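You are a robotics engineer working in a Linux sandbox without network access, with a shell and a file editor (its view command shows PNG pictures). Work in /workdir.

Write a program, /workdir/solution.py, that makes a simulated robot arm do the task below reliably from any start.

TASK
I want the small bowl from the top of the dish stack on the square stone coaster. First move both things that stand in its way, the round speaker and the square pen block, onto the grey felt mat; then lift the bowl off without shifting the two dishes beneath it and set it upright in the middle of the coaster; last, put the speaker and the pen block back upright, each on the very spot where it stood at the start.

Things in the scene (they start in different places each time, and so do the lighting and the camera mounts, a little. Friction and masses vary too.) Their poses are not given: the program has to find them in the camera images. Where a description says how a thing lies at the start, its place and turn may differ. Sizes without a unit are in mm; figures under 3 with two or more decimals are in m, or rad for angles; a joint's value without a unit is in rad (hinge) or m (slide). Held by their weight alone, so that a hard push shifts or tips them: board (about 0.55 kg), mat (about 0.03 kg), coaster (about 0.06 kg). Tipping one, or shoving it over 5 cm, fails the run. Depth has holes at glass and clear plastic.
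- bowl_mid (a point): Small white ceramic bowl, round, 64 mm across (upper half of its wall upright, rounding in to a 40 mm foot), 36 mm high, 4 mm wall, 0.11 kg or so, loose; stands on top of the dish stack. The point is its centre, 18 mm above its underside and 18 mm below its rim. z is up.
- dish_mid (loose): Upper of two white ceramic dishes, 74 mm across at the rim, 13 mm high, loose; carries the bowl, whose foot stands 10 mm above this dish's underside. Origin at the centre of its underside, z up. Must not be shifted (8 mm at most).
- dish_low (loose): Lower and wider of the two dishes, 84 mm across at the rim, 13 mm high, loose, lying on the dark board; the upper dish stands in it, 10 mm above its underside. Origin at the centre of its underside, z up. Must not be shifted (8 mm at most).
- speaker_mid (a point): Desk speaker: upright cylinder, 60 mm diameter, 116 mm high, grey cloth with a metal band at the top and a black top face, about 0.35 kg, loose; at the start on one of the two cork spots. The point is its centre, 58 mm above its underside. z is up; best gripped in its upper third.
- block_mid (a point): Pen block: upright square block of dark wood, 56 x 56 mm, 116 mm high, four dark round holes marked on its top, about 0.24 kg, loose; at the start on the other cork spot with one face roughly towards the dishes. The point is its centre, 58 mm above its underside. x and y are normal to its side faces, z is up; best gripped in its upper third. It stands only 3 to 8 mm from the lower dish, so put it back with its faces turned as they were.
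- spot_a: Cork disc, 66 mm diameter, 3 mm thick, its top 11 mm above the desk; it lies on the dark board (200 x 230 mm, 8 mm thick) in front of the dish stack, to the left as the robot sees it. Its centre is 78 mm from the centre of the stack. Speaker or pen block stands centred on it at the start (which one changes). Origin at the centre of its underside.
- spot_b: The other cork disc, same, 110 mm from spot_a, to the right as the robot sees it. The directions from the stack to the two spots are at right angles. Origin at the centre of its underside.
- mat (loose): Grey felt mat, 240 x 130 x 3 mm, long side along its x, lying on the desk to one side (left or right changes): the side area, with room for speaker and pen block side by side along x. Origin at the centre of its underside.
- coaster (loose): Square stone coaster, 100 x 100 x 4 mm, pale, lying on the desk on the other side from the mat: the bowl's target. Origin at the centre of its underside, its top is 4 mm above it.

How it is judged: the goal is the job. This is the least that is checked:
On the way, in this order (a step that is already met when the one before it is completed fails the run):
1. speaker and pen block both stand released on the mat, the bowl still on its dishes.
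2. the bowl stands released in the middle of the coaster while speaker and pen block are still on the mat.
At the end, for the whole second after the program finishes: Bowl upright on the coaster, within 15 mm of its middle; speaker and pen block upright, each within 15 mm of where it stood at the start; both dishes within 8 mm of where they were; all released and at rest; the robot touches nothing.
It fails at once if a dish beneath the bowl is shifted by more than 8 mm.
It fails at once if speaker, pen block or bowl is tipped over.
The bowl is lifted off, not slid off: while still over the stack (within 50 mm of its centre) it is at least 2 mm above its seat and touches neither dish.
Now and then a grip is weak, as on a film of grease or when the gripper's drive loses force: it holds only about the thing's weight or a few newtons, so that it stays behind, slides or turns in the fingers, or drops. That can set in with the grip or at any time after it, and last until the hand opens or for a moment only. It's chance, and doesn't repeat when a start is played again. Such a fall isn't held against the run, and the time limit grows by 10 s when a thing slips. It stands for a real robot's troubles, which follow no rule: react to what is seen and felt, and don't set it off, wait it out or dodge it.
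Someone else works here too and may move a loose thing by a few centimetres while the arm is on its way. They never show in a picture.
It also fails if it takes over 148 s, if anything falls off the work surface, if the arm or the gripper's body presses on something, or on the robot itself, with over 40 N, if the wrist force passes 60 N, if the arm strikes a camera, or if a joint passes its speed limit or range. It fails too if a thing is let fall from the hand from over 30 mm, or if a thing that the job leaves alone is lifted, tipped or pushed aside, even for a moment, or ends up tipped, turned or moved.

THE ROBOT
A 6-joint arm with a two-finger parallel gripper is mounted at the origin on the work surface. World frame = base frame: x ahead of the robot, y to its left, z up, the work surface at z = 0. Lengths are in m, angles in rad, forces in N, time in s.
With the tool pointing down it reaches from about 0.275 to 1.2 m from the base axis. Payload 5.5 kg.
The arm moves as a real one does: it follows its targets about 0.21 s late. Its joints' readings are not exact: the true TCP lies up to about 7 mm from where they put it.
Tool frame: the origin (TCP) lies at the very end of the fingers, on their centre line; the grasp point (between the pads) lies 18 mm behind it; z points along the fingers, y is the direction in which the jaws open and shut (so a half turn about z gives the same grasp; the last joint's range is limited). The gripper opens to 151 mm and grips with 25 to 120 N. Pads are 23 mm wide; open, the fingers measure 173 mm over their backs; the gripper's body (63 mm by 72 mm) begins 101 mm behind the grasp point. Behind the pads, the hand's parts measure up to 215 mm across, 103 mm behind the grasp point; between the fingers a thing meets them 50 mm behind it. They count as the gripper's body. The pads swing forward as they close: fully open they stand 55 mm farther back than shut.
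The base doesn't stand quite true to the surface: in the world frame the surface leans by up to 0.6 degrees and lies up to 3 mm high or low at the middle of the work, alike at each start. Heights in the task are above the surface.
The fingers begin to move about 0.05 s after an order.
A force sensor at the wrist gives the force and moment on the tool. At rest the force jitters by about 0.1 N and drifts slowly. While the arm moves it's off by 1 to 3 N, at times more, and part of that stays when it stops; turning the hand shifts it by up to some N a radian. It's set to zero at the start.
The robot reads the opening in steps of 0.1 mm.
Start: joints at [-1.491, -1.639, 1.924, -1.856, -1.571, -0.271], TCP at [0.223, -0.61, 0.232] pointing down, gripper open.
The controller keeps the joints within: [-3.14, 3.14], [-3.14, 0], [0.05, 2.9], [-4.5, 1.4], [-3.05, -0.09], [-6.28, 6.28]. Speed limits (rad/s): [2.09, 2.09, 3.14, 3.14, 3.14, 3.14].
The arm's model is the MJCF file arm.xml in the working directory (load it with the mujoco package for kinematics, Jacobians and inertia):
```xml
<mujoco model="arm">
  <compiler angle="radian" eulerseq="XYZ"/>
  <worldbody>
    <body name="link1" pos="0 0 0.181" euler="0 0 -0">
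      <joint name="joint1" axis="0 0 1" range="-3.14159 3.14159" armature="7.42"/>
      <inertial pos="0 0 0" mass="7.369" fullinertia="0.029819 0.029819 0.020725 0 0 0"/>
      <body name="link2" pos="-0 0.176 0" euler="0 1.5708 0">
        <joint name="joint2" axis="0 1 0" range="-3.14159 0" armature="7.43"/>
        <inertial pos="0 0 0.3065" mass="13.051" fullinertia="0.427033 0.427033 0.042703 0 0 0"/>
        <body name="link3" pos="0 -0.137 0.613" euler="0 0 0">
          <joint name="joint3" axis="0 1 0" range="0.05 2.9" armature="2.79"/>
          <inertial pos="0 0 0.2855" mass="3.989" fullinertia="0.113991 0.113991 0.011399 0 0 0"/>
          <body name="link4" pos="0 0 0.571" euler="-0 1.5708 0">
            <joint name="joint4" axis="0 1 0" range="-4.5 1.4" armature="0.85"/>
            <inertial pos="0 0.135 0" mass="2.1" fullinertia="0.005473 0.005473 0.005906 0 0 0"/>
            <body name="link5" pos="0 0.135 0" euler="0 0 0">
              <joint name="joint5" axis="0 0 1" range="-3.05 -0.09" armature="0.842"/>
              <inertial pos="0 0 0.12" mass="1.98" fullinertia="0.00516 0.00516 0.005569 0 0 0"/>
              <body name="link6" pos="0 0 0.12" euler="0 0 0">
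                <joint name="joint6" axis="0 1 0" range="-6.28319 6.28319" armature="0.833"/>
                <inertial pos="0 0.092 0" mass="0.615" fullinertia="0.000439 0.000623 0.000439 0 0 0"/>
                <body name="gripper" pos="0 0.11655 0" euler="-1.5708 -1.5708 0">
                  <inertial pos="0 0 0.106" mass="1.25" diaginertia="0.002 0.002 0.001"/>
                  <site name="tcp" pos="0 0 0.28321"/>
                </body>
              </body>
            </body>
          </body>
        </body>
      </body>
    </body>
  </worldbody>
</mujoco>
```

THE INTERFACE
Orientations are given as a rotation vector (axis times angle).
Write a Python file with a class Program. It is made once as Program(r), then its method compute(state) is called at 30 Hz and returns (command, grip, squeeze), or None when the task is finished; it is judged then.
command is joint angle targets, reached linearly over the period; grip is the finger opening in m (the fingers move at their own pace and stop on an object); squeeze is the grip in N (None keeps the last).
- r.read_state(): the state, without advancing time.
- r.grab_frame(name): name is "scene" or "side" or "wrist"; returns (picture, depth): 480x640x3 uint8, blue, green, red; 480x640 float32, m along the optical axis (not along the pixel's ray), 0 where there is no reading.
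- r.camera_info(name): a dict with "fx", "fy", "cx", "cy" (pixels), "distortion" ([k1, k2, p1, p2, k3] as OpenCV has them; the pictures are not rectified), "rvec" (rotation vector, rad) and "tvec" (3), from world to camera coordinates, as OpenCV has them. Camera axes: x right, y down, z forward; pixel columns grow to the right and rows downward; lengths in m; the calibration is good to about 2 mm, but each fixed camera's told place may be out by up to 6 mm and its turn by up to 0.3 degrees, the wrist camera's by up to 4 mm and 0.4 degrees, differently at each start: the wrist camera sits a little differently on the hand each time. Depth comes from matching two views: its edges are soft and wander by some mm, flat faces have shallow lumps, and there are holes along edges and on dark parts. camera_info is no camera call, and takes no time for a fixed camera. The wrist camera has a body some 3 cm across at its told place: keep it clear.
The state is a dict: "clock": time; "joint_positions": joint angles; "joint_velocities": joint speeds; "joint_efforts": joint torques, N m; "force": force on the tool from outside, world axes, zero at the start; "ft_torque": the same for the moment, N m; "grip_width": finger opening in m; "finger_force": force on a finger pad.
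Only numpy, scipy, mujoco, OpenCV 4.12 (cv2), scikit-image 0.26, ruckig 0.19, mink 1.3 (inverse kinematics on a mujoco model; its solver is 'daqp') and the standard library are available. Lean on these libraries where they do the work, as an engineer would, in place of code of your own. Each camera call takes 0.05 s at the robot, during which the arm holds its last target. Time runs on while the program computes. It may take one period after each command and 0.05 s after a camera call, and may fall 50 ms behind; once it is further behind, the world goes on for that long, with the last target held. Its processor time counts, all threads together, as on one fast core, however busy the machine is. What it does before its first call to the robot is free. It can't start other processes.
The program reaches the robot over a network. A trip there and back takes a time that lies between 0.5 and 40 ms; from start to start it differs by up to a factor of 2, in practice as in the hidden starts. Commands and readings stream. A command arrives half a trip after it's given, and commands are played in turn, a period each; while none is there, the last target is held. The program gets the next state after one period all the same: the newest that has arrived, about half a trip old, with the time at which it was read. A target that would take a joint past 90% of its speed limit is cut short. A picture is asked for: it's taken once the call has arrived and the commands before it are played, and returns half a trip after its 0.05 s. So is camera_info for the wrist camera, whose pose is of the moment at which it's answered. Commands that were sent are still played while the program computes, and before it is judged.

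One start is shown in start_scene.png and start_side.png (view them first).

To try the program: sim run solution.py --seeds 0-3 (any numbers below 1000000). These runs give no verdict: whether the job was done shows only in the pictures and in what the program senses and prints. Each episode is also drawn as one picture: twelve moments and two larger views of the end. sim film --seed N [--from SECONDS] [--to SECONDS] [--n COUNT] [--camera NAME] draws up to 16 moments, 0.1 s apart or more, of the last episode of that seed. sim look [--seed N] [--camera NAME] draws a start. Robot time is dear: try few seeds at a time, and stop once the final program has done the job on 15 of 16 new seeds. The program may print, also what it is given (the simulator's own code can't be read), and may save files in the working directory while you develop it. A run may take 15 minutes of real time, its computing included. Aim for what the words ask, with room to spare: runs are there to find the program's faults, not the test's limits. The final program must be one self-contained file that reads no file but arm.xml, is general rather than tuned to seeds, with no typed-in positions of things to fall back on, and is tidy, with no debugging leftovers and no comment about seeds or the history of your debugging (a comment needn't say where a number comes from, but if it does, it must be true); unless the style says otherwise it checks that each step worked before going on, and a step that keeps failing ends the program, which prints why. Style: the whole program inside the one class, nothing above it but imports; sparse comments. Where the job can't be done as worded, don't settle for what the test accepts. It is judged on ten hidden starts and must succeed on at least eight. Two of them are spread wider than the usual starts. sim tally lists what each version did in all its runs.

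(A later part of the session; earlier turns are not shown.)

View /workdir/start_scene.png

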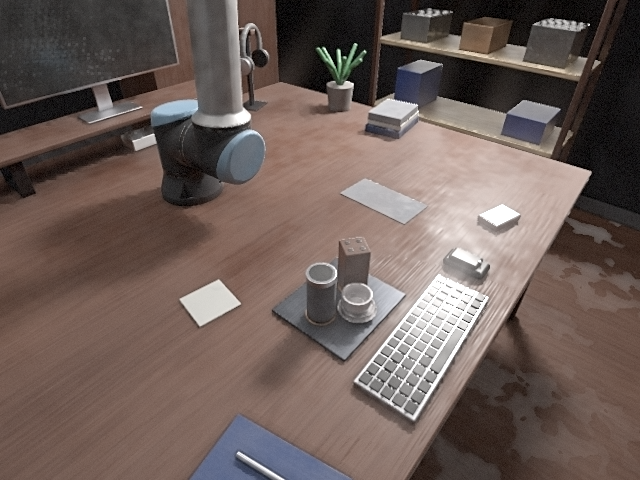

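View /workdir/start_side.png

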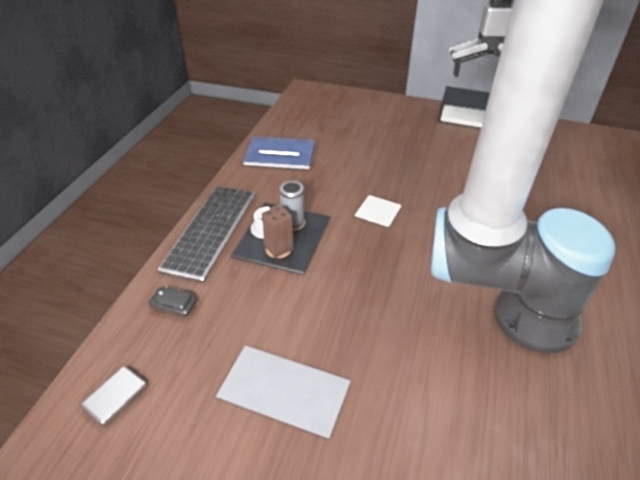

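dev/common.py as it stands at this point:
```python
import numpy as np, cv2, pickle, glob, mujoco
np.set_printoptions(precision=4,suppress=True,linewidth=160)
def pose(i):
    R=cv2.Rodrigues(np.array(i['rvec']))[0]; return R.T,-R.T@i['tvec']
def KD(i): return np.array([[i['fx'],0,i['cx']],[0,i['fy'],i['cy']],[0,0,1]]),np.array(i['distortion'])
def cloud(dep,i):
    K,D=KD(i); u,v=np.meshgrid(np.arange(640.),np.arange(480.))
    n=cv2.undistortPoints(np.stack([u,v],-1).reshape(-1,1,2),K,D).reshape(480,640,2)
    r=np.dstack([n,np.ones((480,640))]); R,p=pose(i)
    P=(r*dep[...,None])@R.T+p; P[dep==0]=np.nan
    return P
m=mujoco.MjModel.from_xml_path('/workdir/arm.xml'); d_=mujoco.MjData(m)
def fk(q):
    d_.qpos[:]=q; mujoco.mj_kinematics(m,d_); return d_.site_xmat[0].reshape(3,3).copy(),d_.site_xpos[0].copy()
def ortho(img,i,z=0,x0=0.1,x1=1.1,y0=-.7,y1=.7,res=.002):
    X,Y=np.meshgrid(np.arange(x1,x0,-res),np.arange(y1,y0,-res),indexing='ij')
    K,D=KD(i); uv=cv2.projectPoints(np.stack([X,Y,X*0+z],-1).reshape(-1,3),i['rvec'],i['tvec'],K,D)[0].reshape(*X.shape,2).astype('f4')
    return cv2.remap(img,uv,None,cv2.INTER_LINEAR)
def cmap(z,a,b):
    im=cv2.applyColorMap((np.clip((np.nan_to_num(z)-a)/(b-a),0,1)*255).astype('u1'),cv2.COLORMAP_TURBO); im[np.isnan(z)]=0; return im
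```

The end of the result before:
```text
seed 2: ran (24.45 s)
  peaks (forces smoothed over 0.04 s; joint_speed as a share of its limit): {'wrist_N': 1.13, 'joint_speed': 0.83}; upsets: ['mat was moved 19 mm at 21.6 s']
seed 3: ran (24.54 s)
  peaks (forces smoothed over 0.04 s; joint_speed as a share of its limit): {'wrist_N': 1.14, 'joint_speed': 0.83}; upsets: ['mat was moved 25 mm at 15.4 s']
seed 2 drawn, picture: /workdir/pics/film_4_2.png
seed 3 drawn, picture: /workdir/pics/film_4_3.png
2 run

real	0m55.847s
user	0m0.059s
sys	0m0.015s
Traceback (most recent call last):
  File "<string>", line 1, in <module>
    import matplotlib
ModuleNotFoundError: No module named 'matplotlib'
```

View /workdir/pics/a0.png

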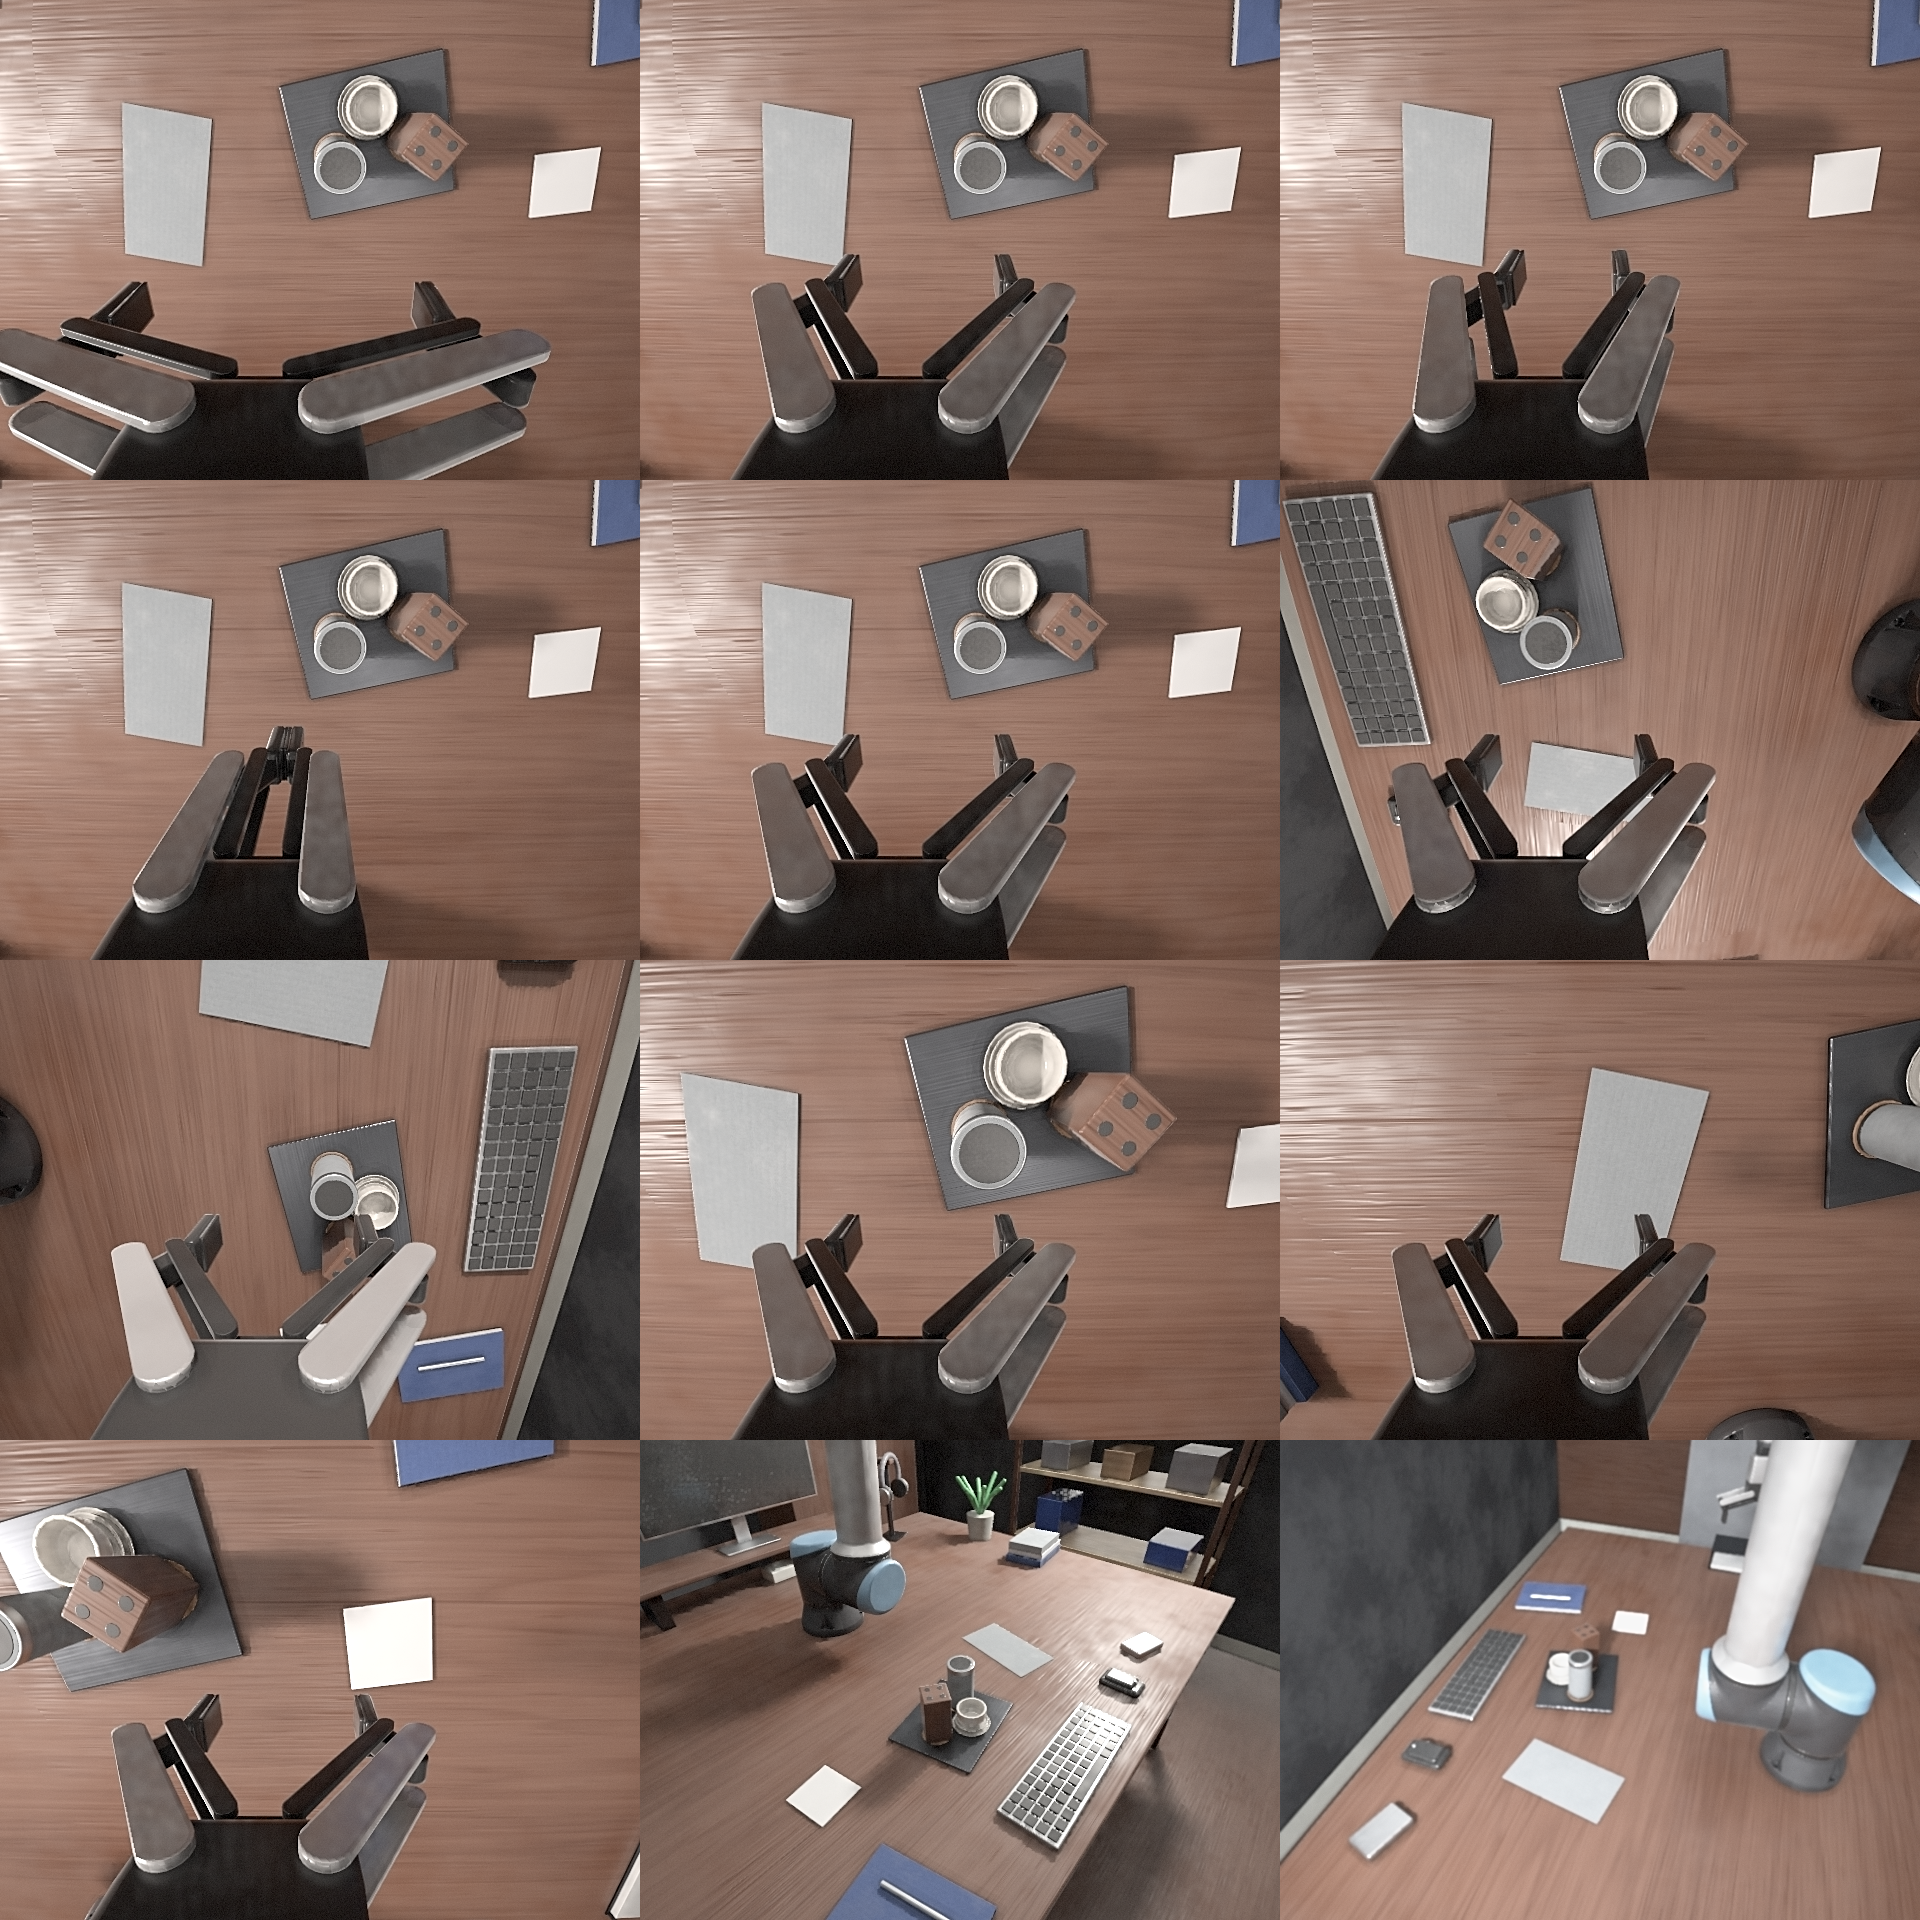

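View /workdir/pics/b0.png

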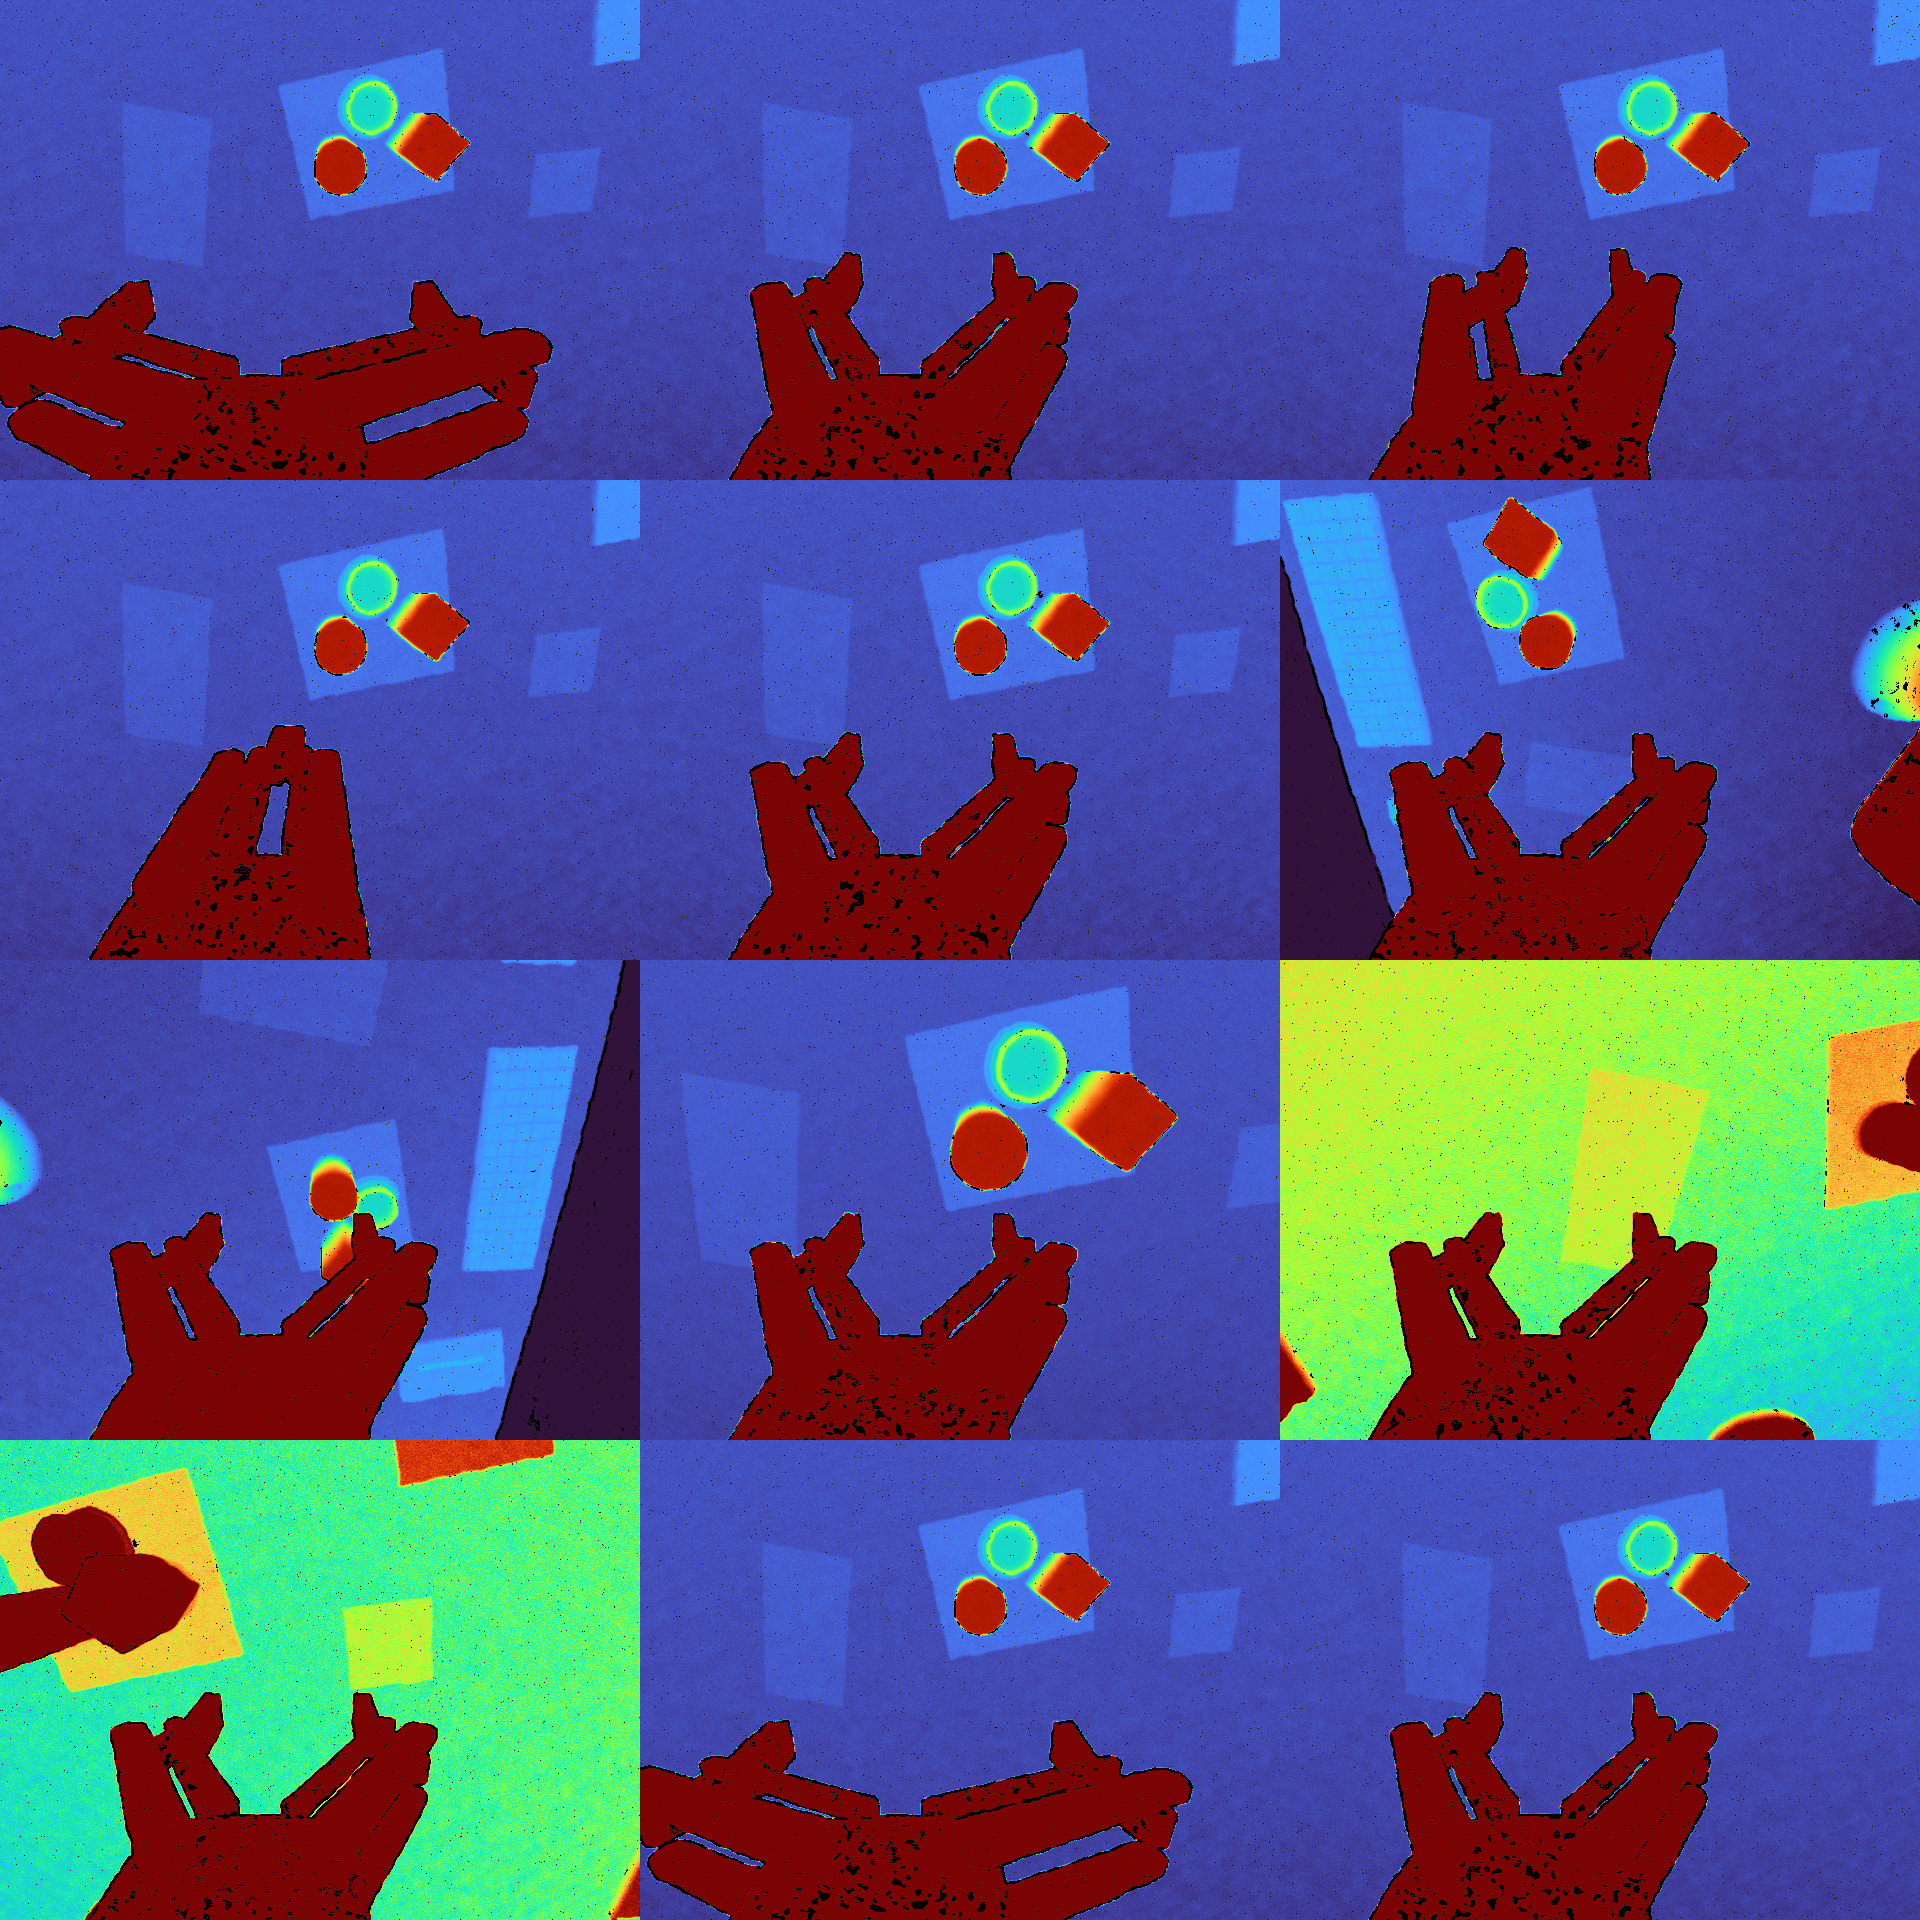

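```bash
cd /workdir/dev; cat > v2.py <<'E'
from common import *
def plane(P):
    Q=P[::4,::4].reshape(-1,3); Q=Q[np.abs(Q[:,2])<.02]; A=np.c_[Q[:,:2],np.ones(len(Q))]; k=np.ones(len(Q),bool)
    for t in (.006,.003,.002,.0015,.0012,.0012):
        c=np.linalg.lstsq(A[k],Q[k,2],rcond=None)[0]; k=np.abs(A@c-Q[:,2])<t
    return c,np.std((A@c-Q[:,2])[k])
rows=[]
for f in sorted(glob.glob('/workdir/data/p1*')):
    fix,fr,log=pickle.load(open(f,'rb'))
    row=[]
    for tag,(im,dep),i,st in fr:
        P=cloud(dep,i); c,sd=plane(P); H=P[...,2]-P[...,0]*c[0]-P[...,1]*c[1]-c[2]
        R,p=fk(st['joint_positions']); T=(P-p)@R
        out=[]
        n,l,s,_=cv2.connectedComponentsWithStats(cv2.morphologyEx(((H>.121)&(H<.133)).astype('u1'),cv2.MORPH_OPEN,np.ones((3,3))))
        for k in range(1,n):
            if s[k,4]>500:
                Q=P[l==k][:,:2].astype('f4')*1000; r=cv2.minAreaRect(Q); out.append(np.r_[r[0],r[1],np.median(H[l==k])*1000].round(1))
        print(tag,st['grip_width'],c,round(sd,5),round(c@[.55,0,1],4),*out)
        F=T[(T[...,2]<.01)&(T[...,2]>-.17)&(np.abs(T[...,0])<.05)]
        print('      tip z',np.percentile(F[:,2],99.95))
        if tag in('hi','w') and len(row)<4:
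            a=np.full((400,480),np.nan); u=((F[:,1]+.12)*2000).astype(int).clip(0,479); v=((F[:,2]+.18)*2000).astype(int).clip(0,399); o=np.argsort(F[:,0]); a[v[o],u[o]]=F[o,0]
            b=cmap(a,0,.04); b[:,240]=255; b[360]=255; row.append(b)
    rows.append(np.hstack(row))
    t=np.array([l[0]['clock'] for l in log]); X=np.array([fk(l[0]['joint_positions'])[1] for l in log]); C=np.array([l[1][:3] for l in log]); Fo=np.array([l[0]['force'] for l in log]); W=np.array([l[0]['grip_width'] for l in log])
    if len(rows)==1:
      for k in list(range(60,215,3))+list(range(400,len(t),6)): print(round(t[k],3),((X[k]-C[k])*1000).round(1),Fo[k].round(2),W[k],log[k][2],round(log[k][0]['finger_force'],1))
cv2.imwrite('/workdir/pics/a.png',np.vstack(rows))
E
python v2.py
```

View /workdir/pics/a.png

```text
start 0.1508 [-0.0024 -0.0032 -0.0008] 0.00062 -0.0021
      tip z -0.0352291347555321
hi 0.15002 [ 0.0053 -0.     -0.0004] 0.00063 0.0025 [ 584.3 -152.8   56.8   54.8  127. ] [561.3 -45.6  60.8  56.3 127.3]
      tip z -0.030474210307198064
w 0.08996 [ 0.0054 -0.0001 -0.0005] 0.00063 0.0025 [ 583.9 -152.8   56.7   54.3  127.1] [560.7 -44.7  58.3  59.2 127.4]
      tip z -0.0014813765527219001
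w 0.060059999999999995 [ 0.0054 -0.0001 -0.0005] 0.00063 0.0025 [ 584.3 -152.2   56.1   54.6  127. ] [561.8 -45.4  59.9  55.7 127.4]
      tip z 0.004431178415608786
w 0.0 [ 0.0055 -0.0001 -0.0005] 0.00063 0.0025 [ 584.1 -152.8   57.    54.1  127. ] [560.9 -45.6  59.2  58.  127.4]
      tip z 0.0010999007651809579
w 0.08996 [ 0.0054 -0.0001 -0.0005] 0.00063 0.0025 [ 584.  -152.5   57.1   54.4  127. ] [560.8 -45.8  56.4  60.  127.4]
      tip z 0.002146054593292741
yaw 0.08996 [ 0.0101 -0.0014 -0.0029] 0.00063 0.0026 [ 582.7 -153.6   55.1   56.8  127. ] [560.2 -47.4  58.1  57.8 127.4]
      tip z -0.001215026745131125
yaw 0.08996 [ 0.0041 -0.0047  0.0002] 0.00063 0.0025 [558.4 -44.9  55.6  61.3 127.3]
      tip z 0.0037468337213732517
lo 0.08996 [ 0.0054 -0.     -0.0004] 0.0006 0.0025 [ 583.6 -152.8   58.3   56.2  127. ] [561.  -45.7  59.3  60.5 127.4]
      tip z 0.0018638153229673076
l 0.08996 [ 0.0084  0.0054 -0.0018] 0.00059 0.0028
      tip z 0.004061060402983717
r 0.08996 [ 0.0009 -0.0029  0.0001] 0.0006 0.0006 [ 581.9 -153.2   57.4   58.4  127. ] [554.4 -66.3  21.2  55.6 126.9]
      tip z -0.0026738240771186864
2.192 [-28.  -62.7  -6.7] [-0.19  1.25 -1.34] 0.15002 0.15 0.0
2.292 [-22.1 -49.4  -5.2] [1.93 0.88 0.32] 0.15002 0.15 0.0
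2.392 [-16.2 -36.1  -3.8] [-1.18  0.91  2.14] 0.15002 0.15 0.0
2.492 [-10.7 -23.8  -2.5] [-0.44 -0.22 -0.76] 0.15002 0.15 0.0
2.592 [ -6.1 -13.6  -1.5] [ 0.92  0.44 -1.53] 0.15002 0.15 0.0
2.692 [-2.9 -6.5 -0.6] [ 0.59  0.45 -0.94] 0.15002 0.15 0.0
2.792 [-1.3 -2.7 -0.3] [ 0.15 -0.2  -0.1 ] 0.15002 0.15 0.0
2.892 [-0.5 -1.1 -0.1] [-0.28 -0.09 -0.29] 0.15002 0.15 0.0
2.992 [-0.2 -0.5 -0. ] [-0.13 -0.12 -0.25] 0.15002 0.15 0.0
3.092 [-0.1 -0.2  0. ] [-0.38 -0.16 -0.24] 0.15002 0.15 0.0
3.192 [-0.  -0.1 -0. ] [-0.12 -0.17 -0.3 ] 0.15002 0.15 0.0
3.292 [-0. -0.  0.] [-0.13 -0.35 -0.22] 0.15002 0.09 0.0
3.467 [0. 0. 0.] [-0.21 -0.25 -0.31] 0.14625 0.09 0.0
3.567 [-0. -0. -0.] [-0.11 -0.34 -0.17] 0.13416 0.09 0.0
3.667 [ 0. -0. -0.] [-0.19 -0.23 -0.21] 0.11855999999999998 0.09 0.0
3.767 [ 0.  0. -0.] [-0.03 -0.31 -0.29] 0.09983999999999998 0.09 0.0
3.867 [-0.  0.  0.] [-0.24 -0.2  -0.16] 0.09008999999999999 0.09 0.0
3.967 [ 0.  0. -0.] [-0.17 -0.14 -0.22] 0.08996 0.09 0.0
4.067 [ 0. -0.  0.] [-0.06 -0.3  -0.24] 0.08996 0.09 0.0
4.167 [ 0. -0.  0.] [-0.15 -0.24 -0.1 ] 0.08996 0.09 0.0
4.267 [-0.  0.  0.] [-0.01 -0.14 -0.21] 0.08996 0.09 0.0
4.367 [-0.  0. -0.] [-0.14 -0.24 -0.18] 0.08996 0.09 0.0
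4.467 [-0.  0. -0.] [-0.18 -0.19 -0.27] 0.08996 0.09 0.0
4.567 [ 0.  -0.1  0. ] [-0.17 -0.19 -0.14] 0.08996 0.06 0.0
4.742 [0. 0. 0.] [-0.09 -0.3  -0.37] 0.08489 0.06 0.0
4.842 [ 0. -0.  0.] [-0.16 -0.22 -0.46] 0.06903 0.06 0.0
4.942 [-0.  0. -0.] [-0.12 -0.23 -0.3 ] 0.060059999999999995 0.06 0.0
5.042 [0. 0. 0.] [-0.19 -0.22 -0.24] 0.060059999999999995 0.06 0.0
5.142 [ 0. -0.  0.] [-0.22 -0.26 -0.18] 0.060059999999999995 0.06 0.0
5.242 [-0. -0.  0.] [-0.13 -0.2  -0.23] 0.060059999999999995 0.06 0.0
5.342 [ 0. -0. -0.] [-0.28 -0.24 -0.3 ] 0.060059999999999995 0.06 0.0
5.442 [ 0. -0.  0.] [-0.22 -0.22 -0.16] 0.060059999999999995 0.06 0.0
5.542 [0. 0. 0.] [-0.14 -0.33 -0.25] 0.060059999999999995 0.06 0.0
5.642 [0. 0. 0.] [-0.14 -0.31 -0.3 ] 0.060059999999999995 0.06 0.0
5.742 [ 0. -0.  0.] [-0.17 -0.18 -0.21] 0.060059999999999995 0.06 0.0
5.842 [-0.   0.  -0.1] [-0.19 -0.34 -0.26] 0.060059999999999995 0.0 0.0
6.017 [-0.  0. -0.] [-0.14 -0.15 -0.46] 0.05499 0.0 0.0
6.117 [-0.  0. -0.] [-0.25 -0.31 -0.33] 0.039 0.0 0.0
6.217 [0. 0. 0.] [-0.29 -0.3  -0.24] 0.02301 0.0 0.0
6.317 [ 0. -0.  0.] [-0.2  -0.2  -0.27] 0.007019999999999999 0.0 0.0
6.417 [-0. -0. -0.] [-0.15 -0.2  -0.33] 0.0 0.0 0.0
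6.517 [-0. -0.  0.] [-0.29 -0.29 -0.18] 0.0 0.0 0.0
6.617 [ 0.  0. -0.] [-0.16 -0.21 -0.18] -0.0 0.0 0.0
6.717 [ 0.  0. -0.] [-0.25 -0.21 -0.33] 0.0 0.0 0.0
6.817 [-0. -0. -0.] [-0.18 -0.3  -0.13] 0.0 0.0 0.0
6.917 [ 0.  0. -0.] [-0.09 -0.25 -0.31] 0.0 0.0 0.0
7.017 [-0. -0.  0.] [-0.21 -0.18 -0.21] 0.0 0.0 0.0
7.117 [0. 0. 0.] [-0.18 -0.13 -0.23] 0.0 0.09 0.0
7.292 [0. 0. 0.] [-0.32 -0.31 -0.31] 0.00507 0.09 0.0
7.392 [-0.  0. -0.] [-0.16 -0.22 -0.16] 0.020929999999999997 0.09 0.0
7.492 [-0. -0. -0.] [-0.22 -0.3  -0.17] 0.036919999999999994 0.09 0.0
7.592 [-0.  0. -0.] [-0.3  -0.32 -0.15] 0.05291 0.09 0.0
13.975 [0. 0. 0.] [-0.39 -0.18 -0.35] 0.08996 0.09 0.0
14.25 [0.  0.  0.1] [-0.25 -0.17 -0.27] 0.08996 0.09 0.0
14.45 [ 0.  -0.   5.2] [-0.34 -0.01 -0.11] 0.08996 0.09 0.0
14.65 [ 0.1 -0.  18.1] [-0.01 -1.1   0.58] 0.08996 0.09 0.0
14.85 [ 0.2 -0.  31.4] [-1.43 -1.87  1.14] 0.08996 0.09 0.0
15.05 [ 0.3 -0.1 37.8] [-1.53 -1.45 -0.2 ] 0.08996 0.09 0.0
15.25 [ 0.3 -0.1 34.1] [-1.73 -0.52 -0.71] 0.08996 0.09 0.0
15.45 [ 0.2 -0.1 22.1] [-1.43  0.24  0.31] 0.08996 0.09 0.0
15.65 [-0.   0.   8.2] [1.2  0.57 0.13] 0.08996 0.09 0.0
15.85 [-0.1  0.1  1.6] [-0.37 -0.17 -0.76] 0.08996 0.09 0.0
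16.05 [-0.   0.   0.2] [-0.29 -0.21 -0.36] 0.08996 0.09 0.0
16.25 [ 0.  -0.   0.1] [-0.11 -0.17 -0.02] 0.08996 0.09 0.0
16.525 [ 0.  -0.8  0.1] [-0.16 -0.18 -0.1 ] 0.08996 0.09 0.0
16.725 [ 0.  -6.6  0. ] [-0.17 -0.63  0.08] 0.08996 0.09 0.0
16.925 [  0.  -17.4   0. ] [-0.45  0.43  0.11] 0.08996 0.09 0.0
17.125 [  0.1 -30.3  -0. ] [ 0.19 -0.72 -0.61] 0.08996 0.09 0.0
17.325 [  0.2 -42.   -0. ] [ 0.35 -1.47 -0.79] 0.08996 0.09 0.0
17.525 [  0.5 -50.4   0. ] [-0.93 -0.63 -0.82] 0.08996 0.09 0.0
17.725 [  0.6 -54.1   0. ] [ 1.68 -0.38  1.07] 0.08996 0.09 0.0
17.925 [  0.7 -52.4   0. ] [ 0.14  0.34 -0.81] 0.08996 0.09 0.0
18.125 [  0.6 -45.5   0.1] [-0.73 -0.82 -0.13] 0.08996 0.09 0.0
18.325 [  0.5 -34.6   0.1] [0.69 1.23 1.03] 0.08996 0.09 0.0
18.525 [  0.2 -21.7   0.1] [1.33 0.84 0.49] 0.08996 0.09 0.0
18.725 [ 0.1 -9.7  0. ] [ 0.14  0.81 -0.8 ] 0.08996 0.09 0.0
18.925 [ 0.  -2.4  0. ] [0.04 0.13 0.01] 0.08996 0.09 0.0
19.125 [-0.  -0.4 -0. ] [-0.12 -0.11 -0.27] 0.08996 0.09 0.0
19.325 [-0. -0. -0.] [-0.12 -0.24 -0.19] 0.08996 0.09 0.0
19.6 [-0.   0.1  0. ] [-0.15 -0.25 -0.2 ] 0.08996 0.09 0.0
19.8 [ 0.   3.4 -0. ] [ 0.04 -0.26 -0.05] 0.08996 0.09 0.0
20.0 [ 0.  14.1  0. ] [-0.32  0.88  0.17] 0.08996 0.09 0.0
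20.2 [ 0.1 30.2  0. ] [-0.18  0.68 -0.88] 0.08996 0.09 0.0
20.4 [ 0.3 48.2  0.1] [-1.21  0.2  -0.92] 0.08996 0.09 0.0
20.6 [ 0.6 65.2  0.1] [-0.17  0.98  0.43] 0.08996 0.09 0.0
20.8 [ 1.  78.8  0.1] [ 0.44 -0.55 -1.17] 0.08996 0.09 0.0
21.0 [ 1.5 87.5  0.1] [-0.29  1.52  0.11] 0.08996 0.09 0.0
21.2 [ 1.8 90.4  0.1] [ 1.79  0.93 -0.1 ] 0.08996 0.09 0.0
21.4 [ 2.  86.9  0.1] [-1.56  1.94  2.03] 0.08996 0.09 0.0
21.6 [ 1.8 77.5  0.1] [-1.36 -0.11  1.47] 0.08996 0.09 0.0
21.8 [ 1.4 63.1  0.1] [-0.09 -1.96 -0.41] 0.08996 0.09 0.0
22.0 [ 0.9 45.6  0.1] [ 0.21  0.29 -1.49] 0.08996 0.09 0.0
22.2 [ 0.4 27.4  0.1] [-0.02 -0.31 -0.69] 0.08996 0.09 0.0
22.4 [ 0.2 11.9  0.1] [-0.9  -0.06 -0.44] 0.08996 0.09 0.0
22.6 [-0.   2.8 -0. ] [ 0.03 -0.37  0.24] 0.08996 0.09 0.0
22.8 [ 0.   0.5 -0. ] [ 0.01 -0.1  -0.18] 0.08996 0.09 0.0
23.0 [-0.   0.1  0. ] [ 0.01  0.08 -0.21] 0.08996 0.09 0.0
start 0.1508 [-0.0078 -0.0074 -0.004 ] 0.00061 -0.0083
      tip z -0.034895668303226664
hi 0.15002 [ 0.0074 -0.0066 -0.0033] 0.00063 0.0008 [613.1  14.5  54.1  54.8 127.1] [614.1 -95.1  57.8  57.8 127.3]
      tip z -0.03378215402001154
w 0.08996 [ 0.0074 -0.0067 -0.0033] 0.00063 0.0008 [613.   14.5  54.1  54.8 127. ] [614.  -95.9  58.2  57.9 127.3]
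      tip z 0.0011452129842678966
w 0.060059999999999995 [ 0.0075 -0.0067 -0.0034] 0.00063 0.0008 [612.9  14.8  54.   54.3 127.1] [614.  -95.4  57.9  58.2 127.3]
      tip z 0.0028485577102488643
w -0.0 [ 0.0075 -0.0067 -0.0033] 0.00063 0.0008 [612.9  14.7  54.   54.6 127.1] [614.  -95.3  58.3  57.9 127.3]
      tip z 0.0015453777349971648
w 0.08996 [ 0.0074 -0.0067 -0.0033] 0.00063 0.0008 [613.   14.6  53.9  54.8 127.1] [613.9 -95.9  58.4  56.1 127.4]
      tip z -0.0015374136480906327
yaw 0.08996 [ 0.0037 -0.0035 -0.0013] 0.00063 0.0007 [613.  -92.7  57.2  60.8 127.2] [612.7  17.   56.2  52.7 126.8]
      tip z 0.0006442091661750104
yaw 0.08996 [ 0.0107 -0.0027 -0.0051] 0.00063 0.0008 [616.1  14.5  54.6  56.1 127. ] [629.2 -86.3  29.   53.  127.4]
      tip z 0.002128476730318324
lo 0.08996 [ 0.0073 -0.0066 -0.0033] 0.0006 0.0007 [613.   15.6  55.1  55.9 127. ] [613.1 -94.9  60.1  60.4 127.4]
      tip z -0.003097456134773251
l 0.08996 [ 0.0103 -0.0011 -0.0027] 0.00059 0.003 [602.2  40.8  54.3  24.6 126.4]
      tip z -0.00026730354307233855
r 0.08996 [ 0.0031 -0.0094 -0.0048] 0.0006 -0.0031 [611.  -98.9  53.8  62.1 127.3]
      tip z -0.00307177428920664
```

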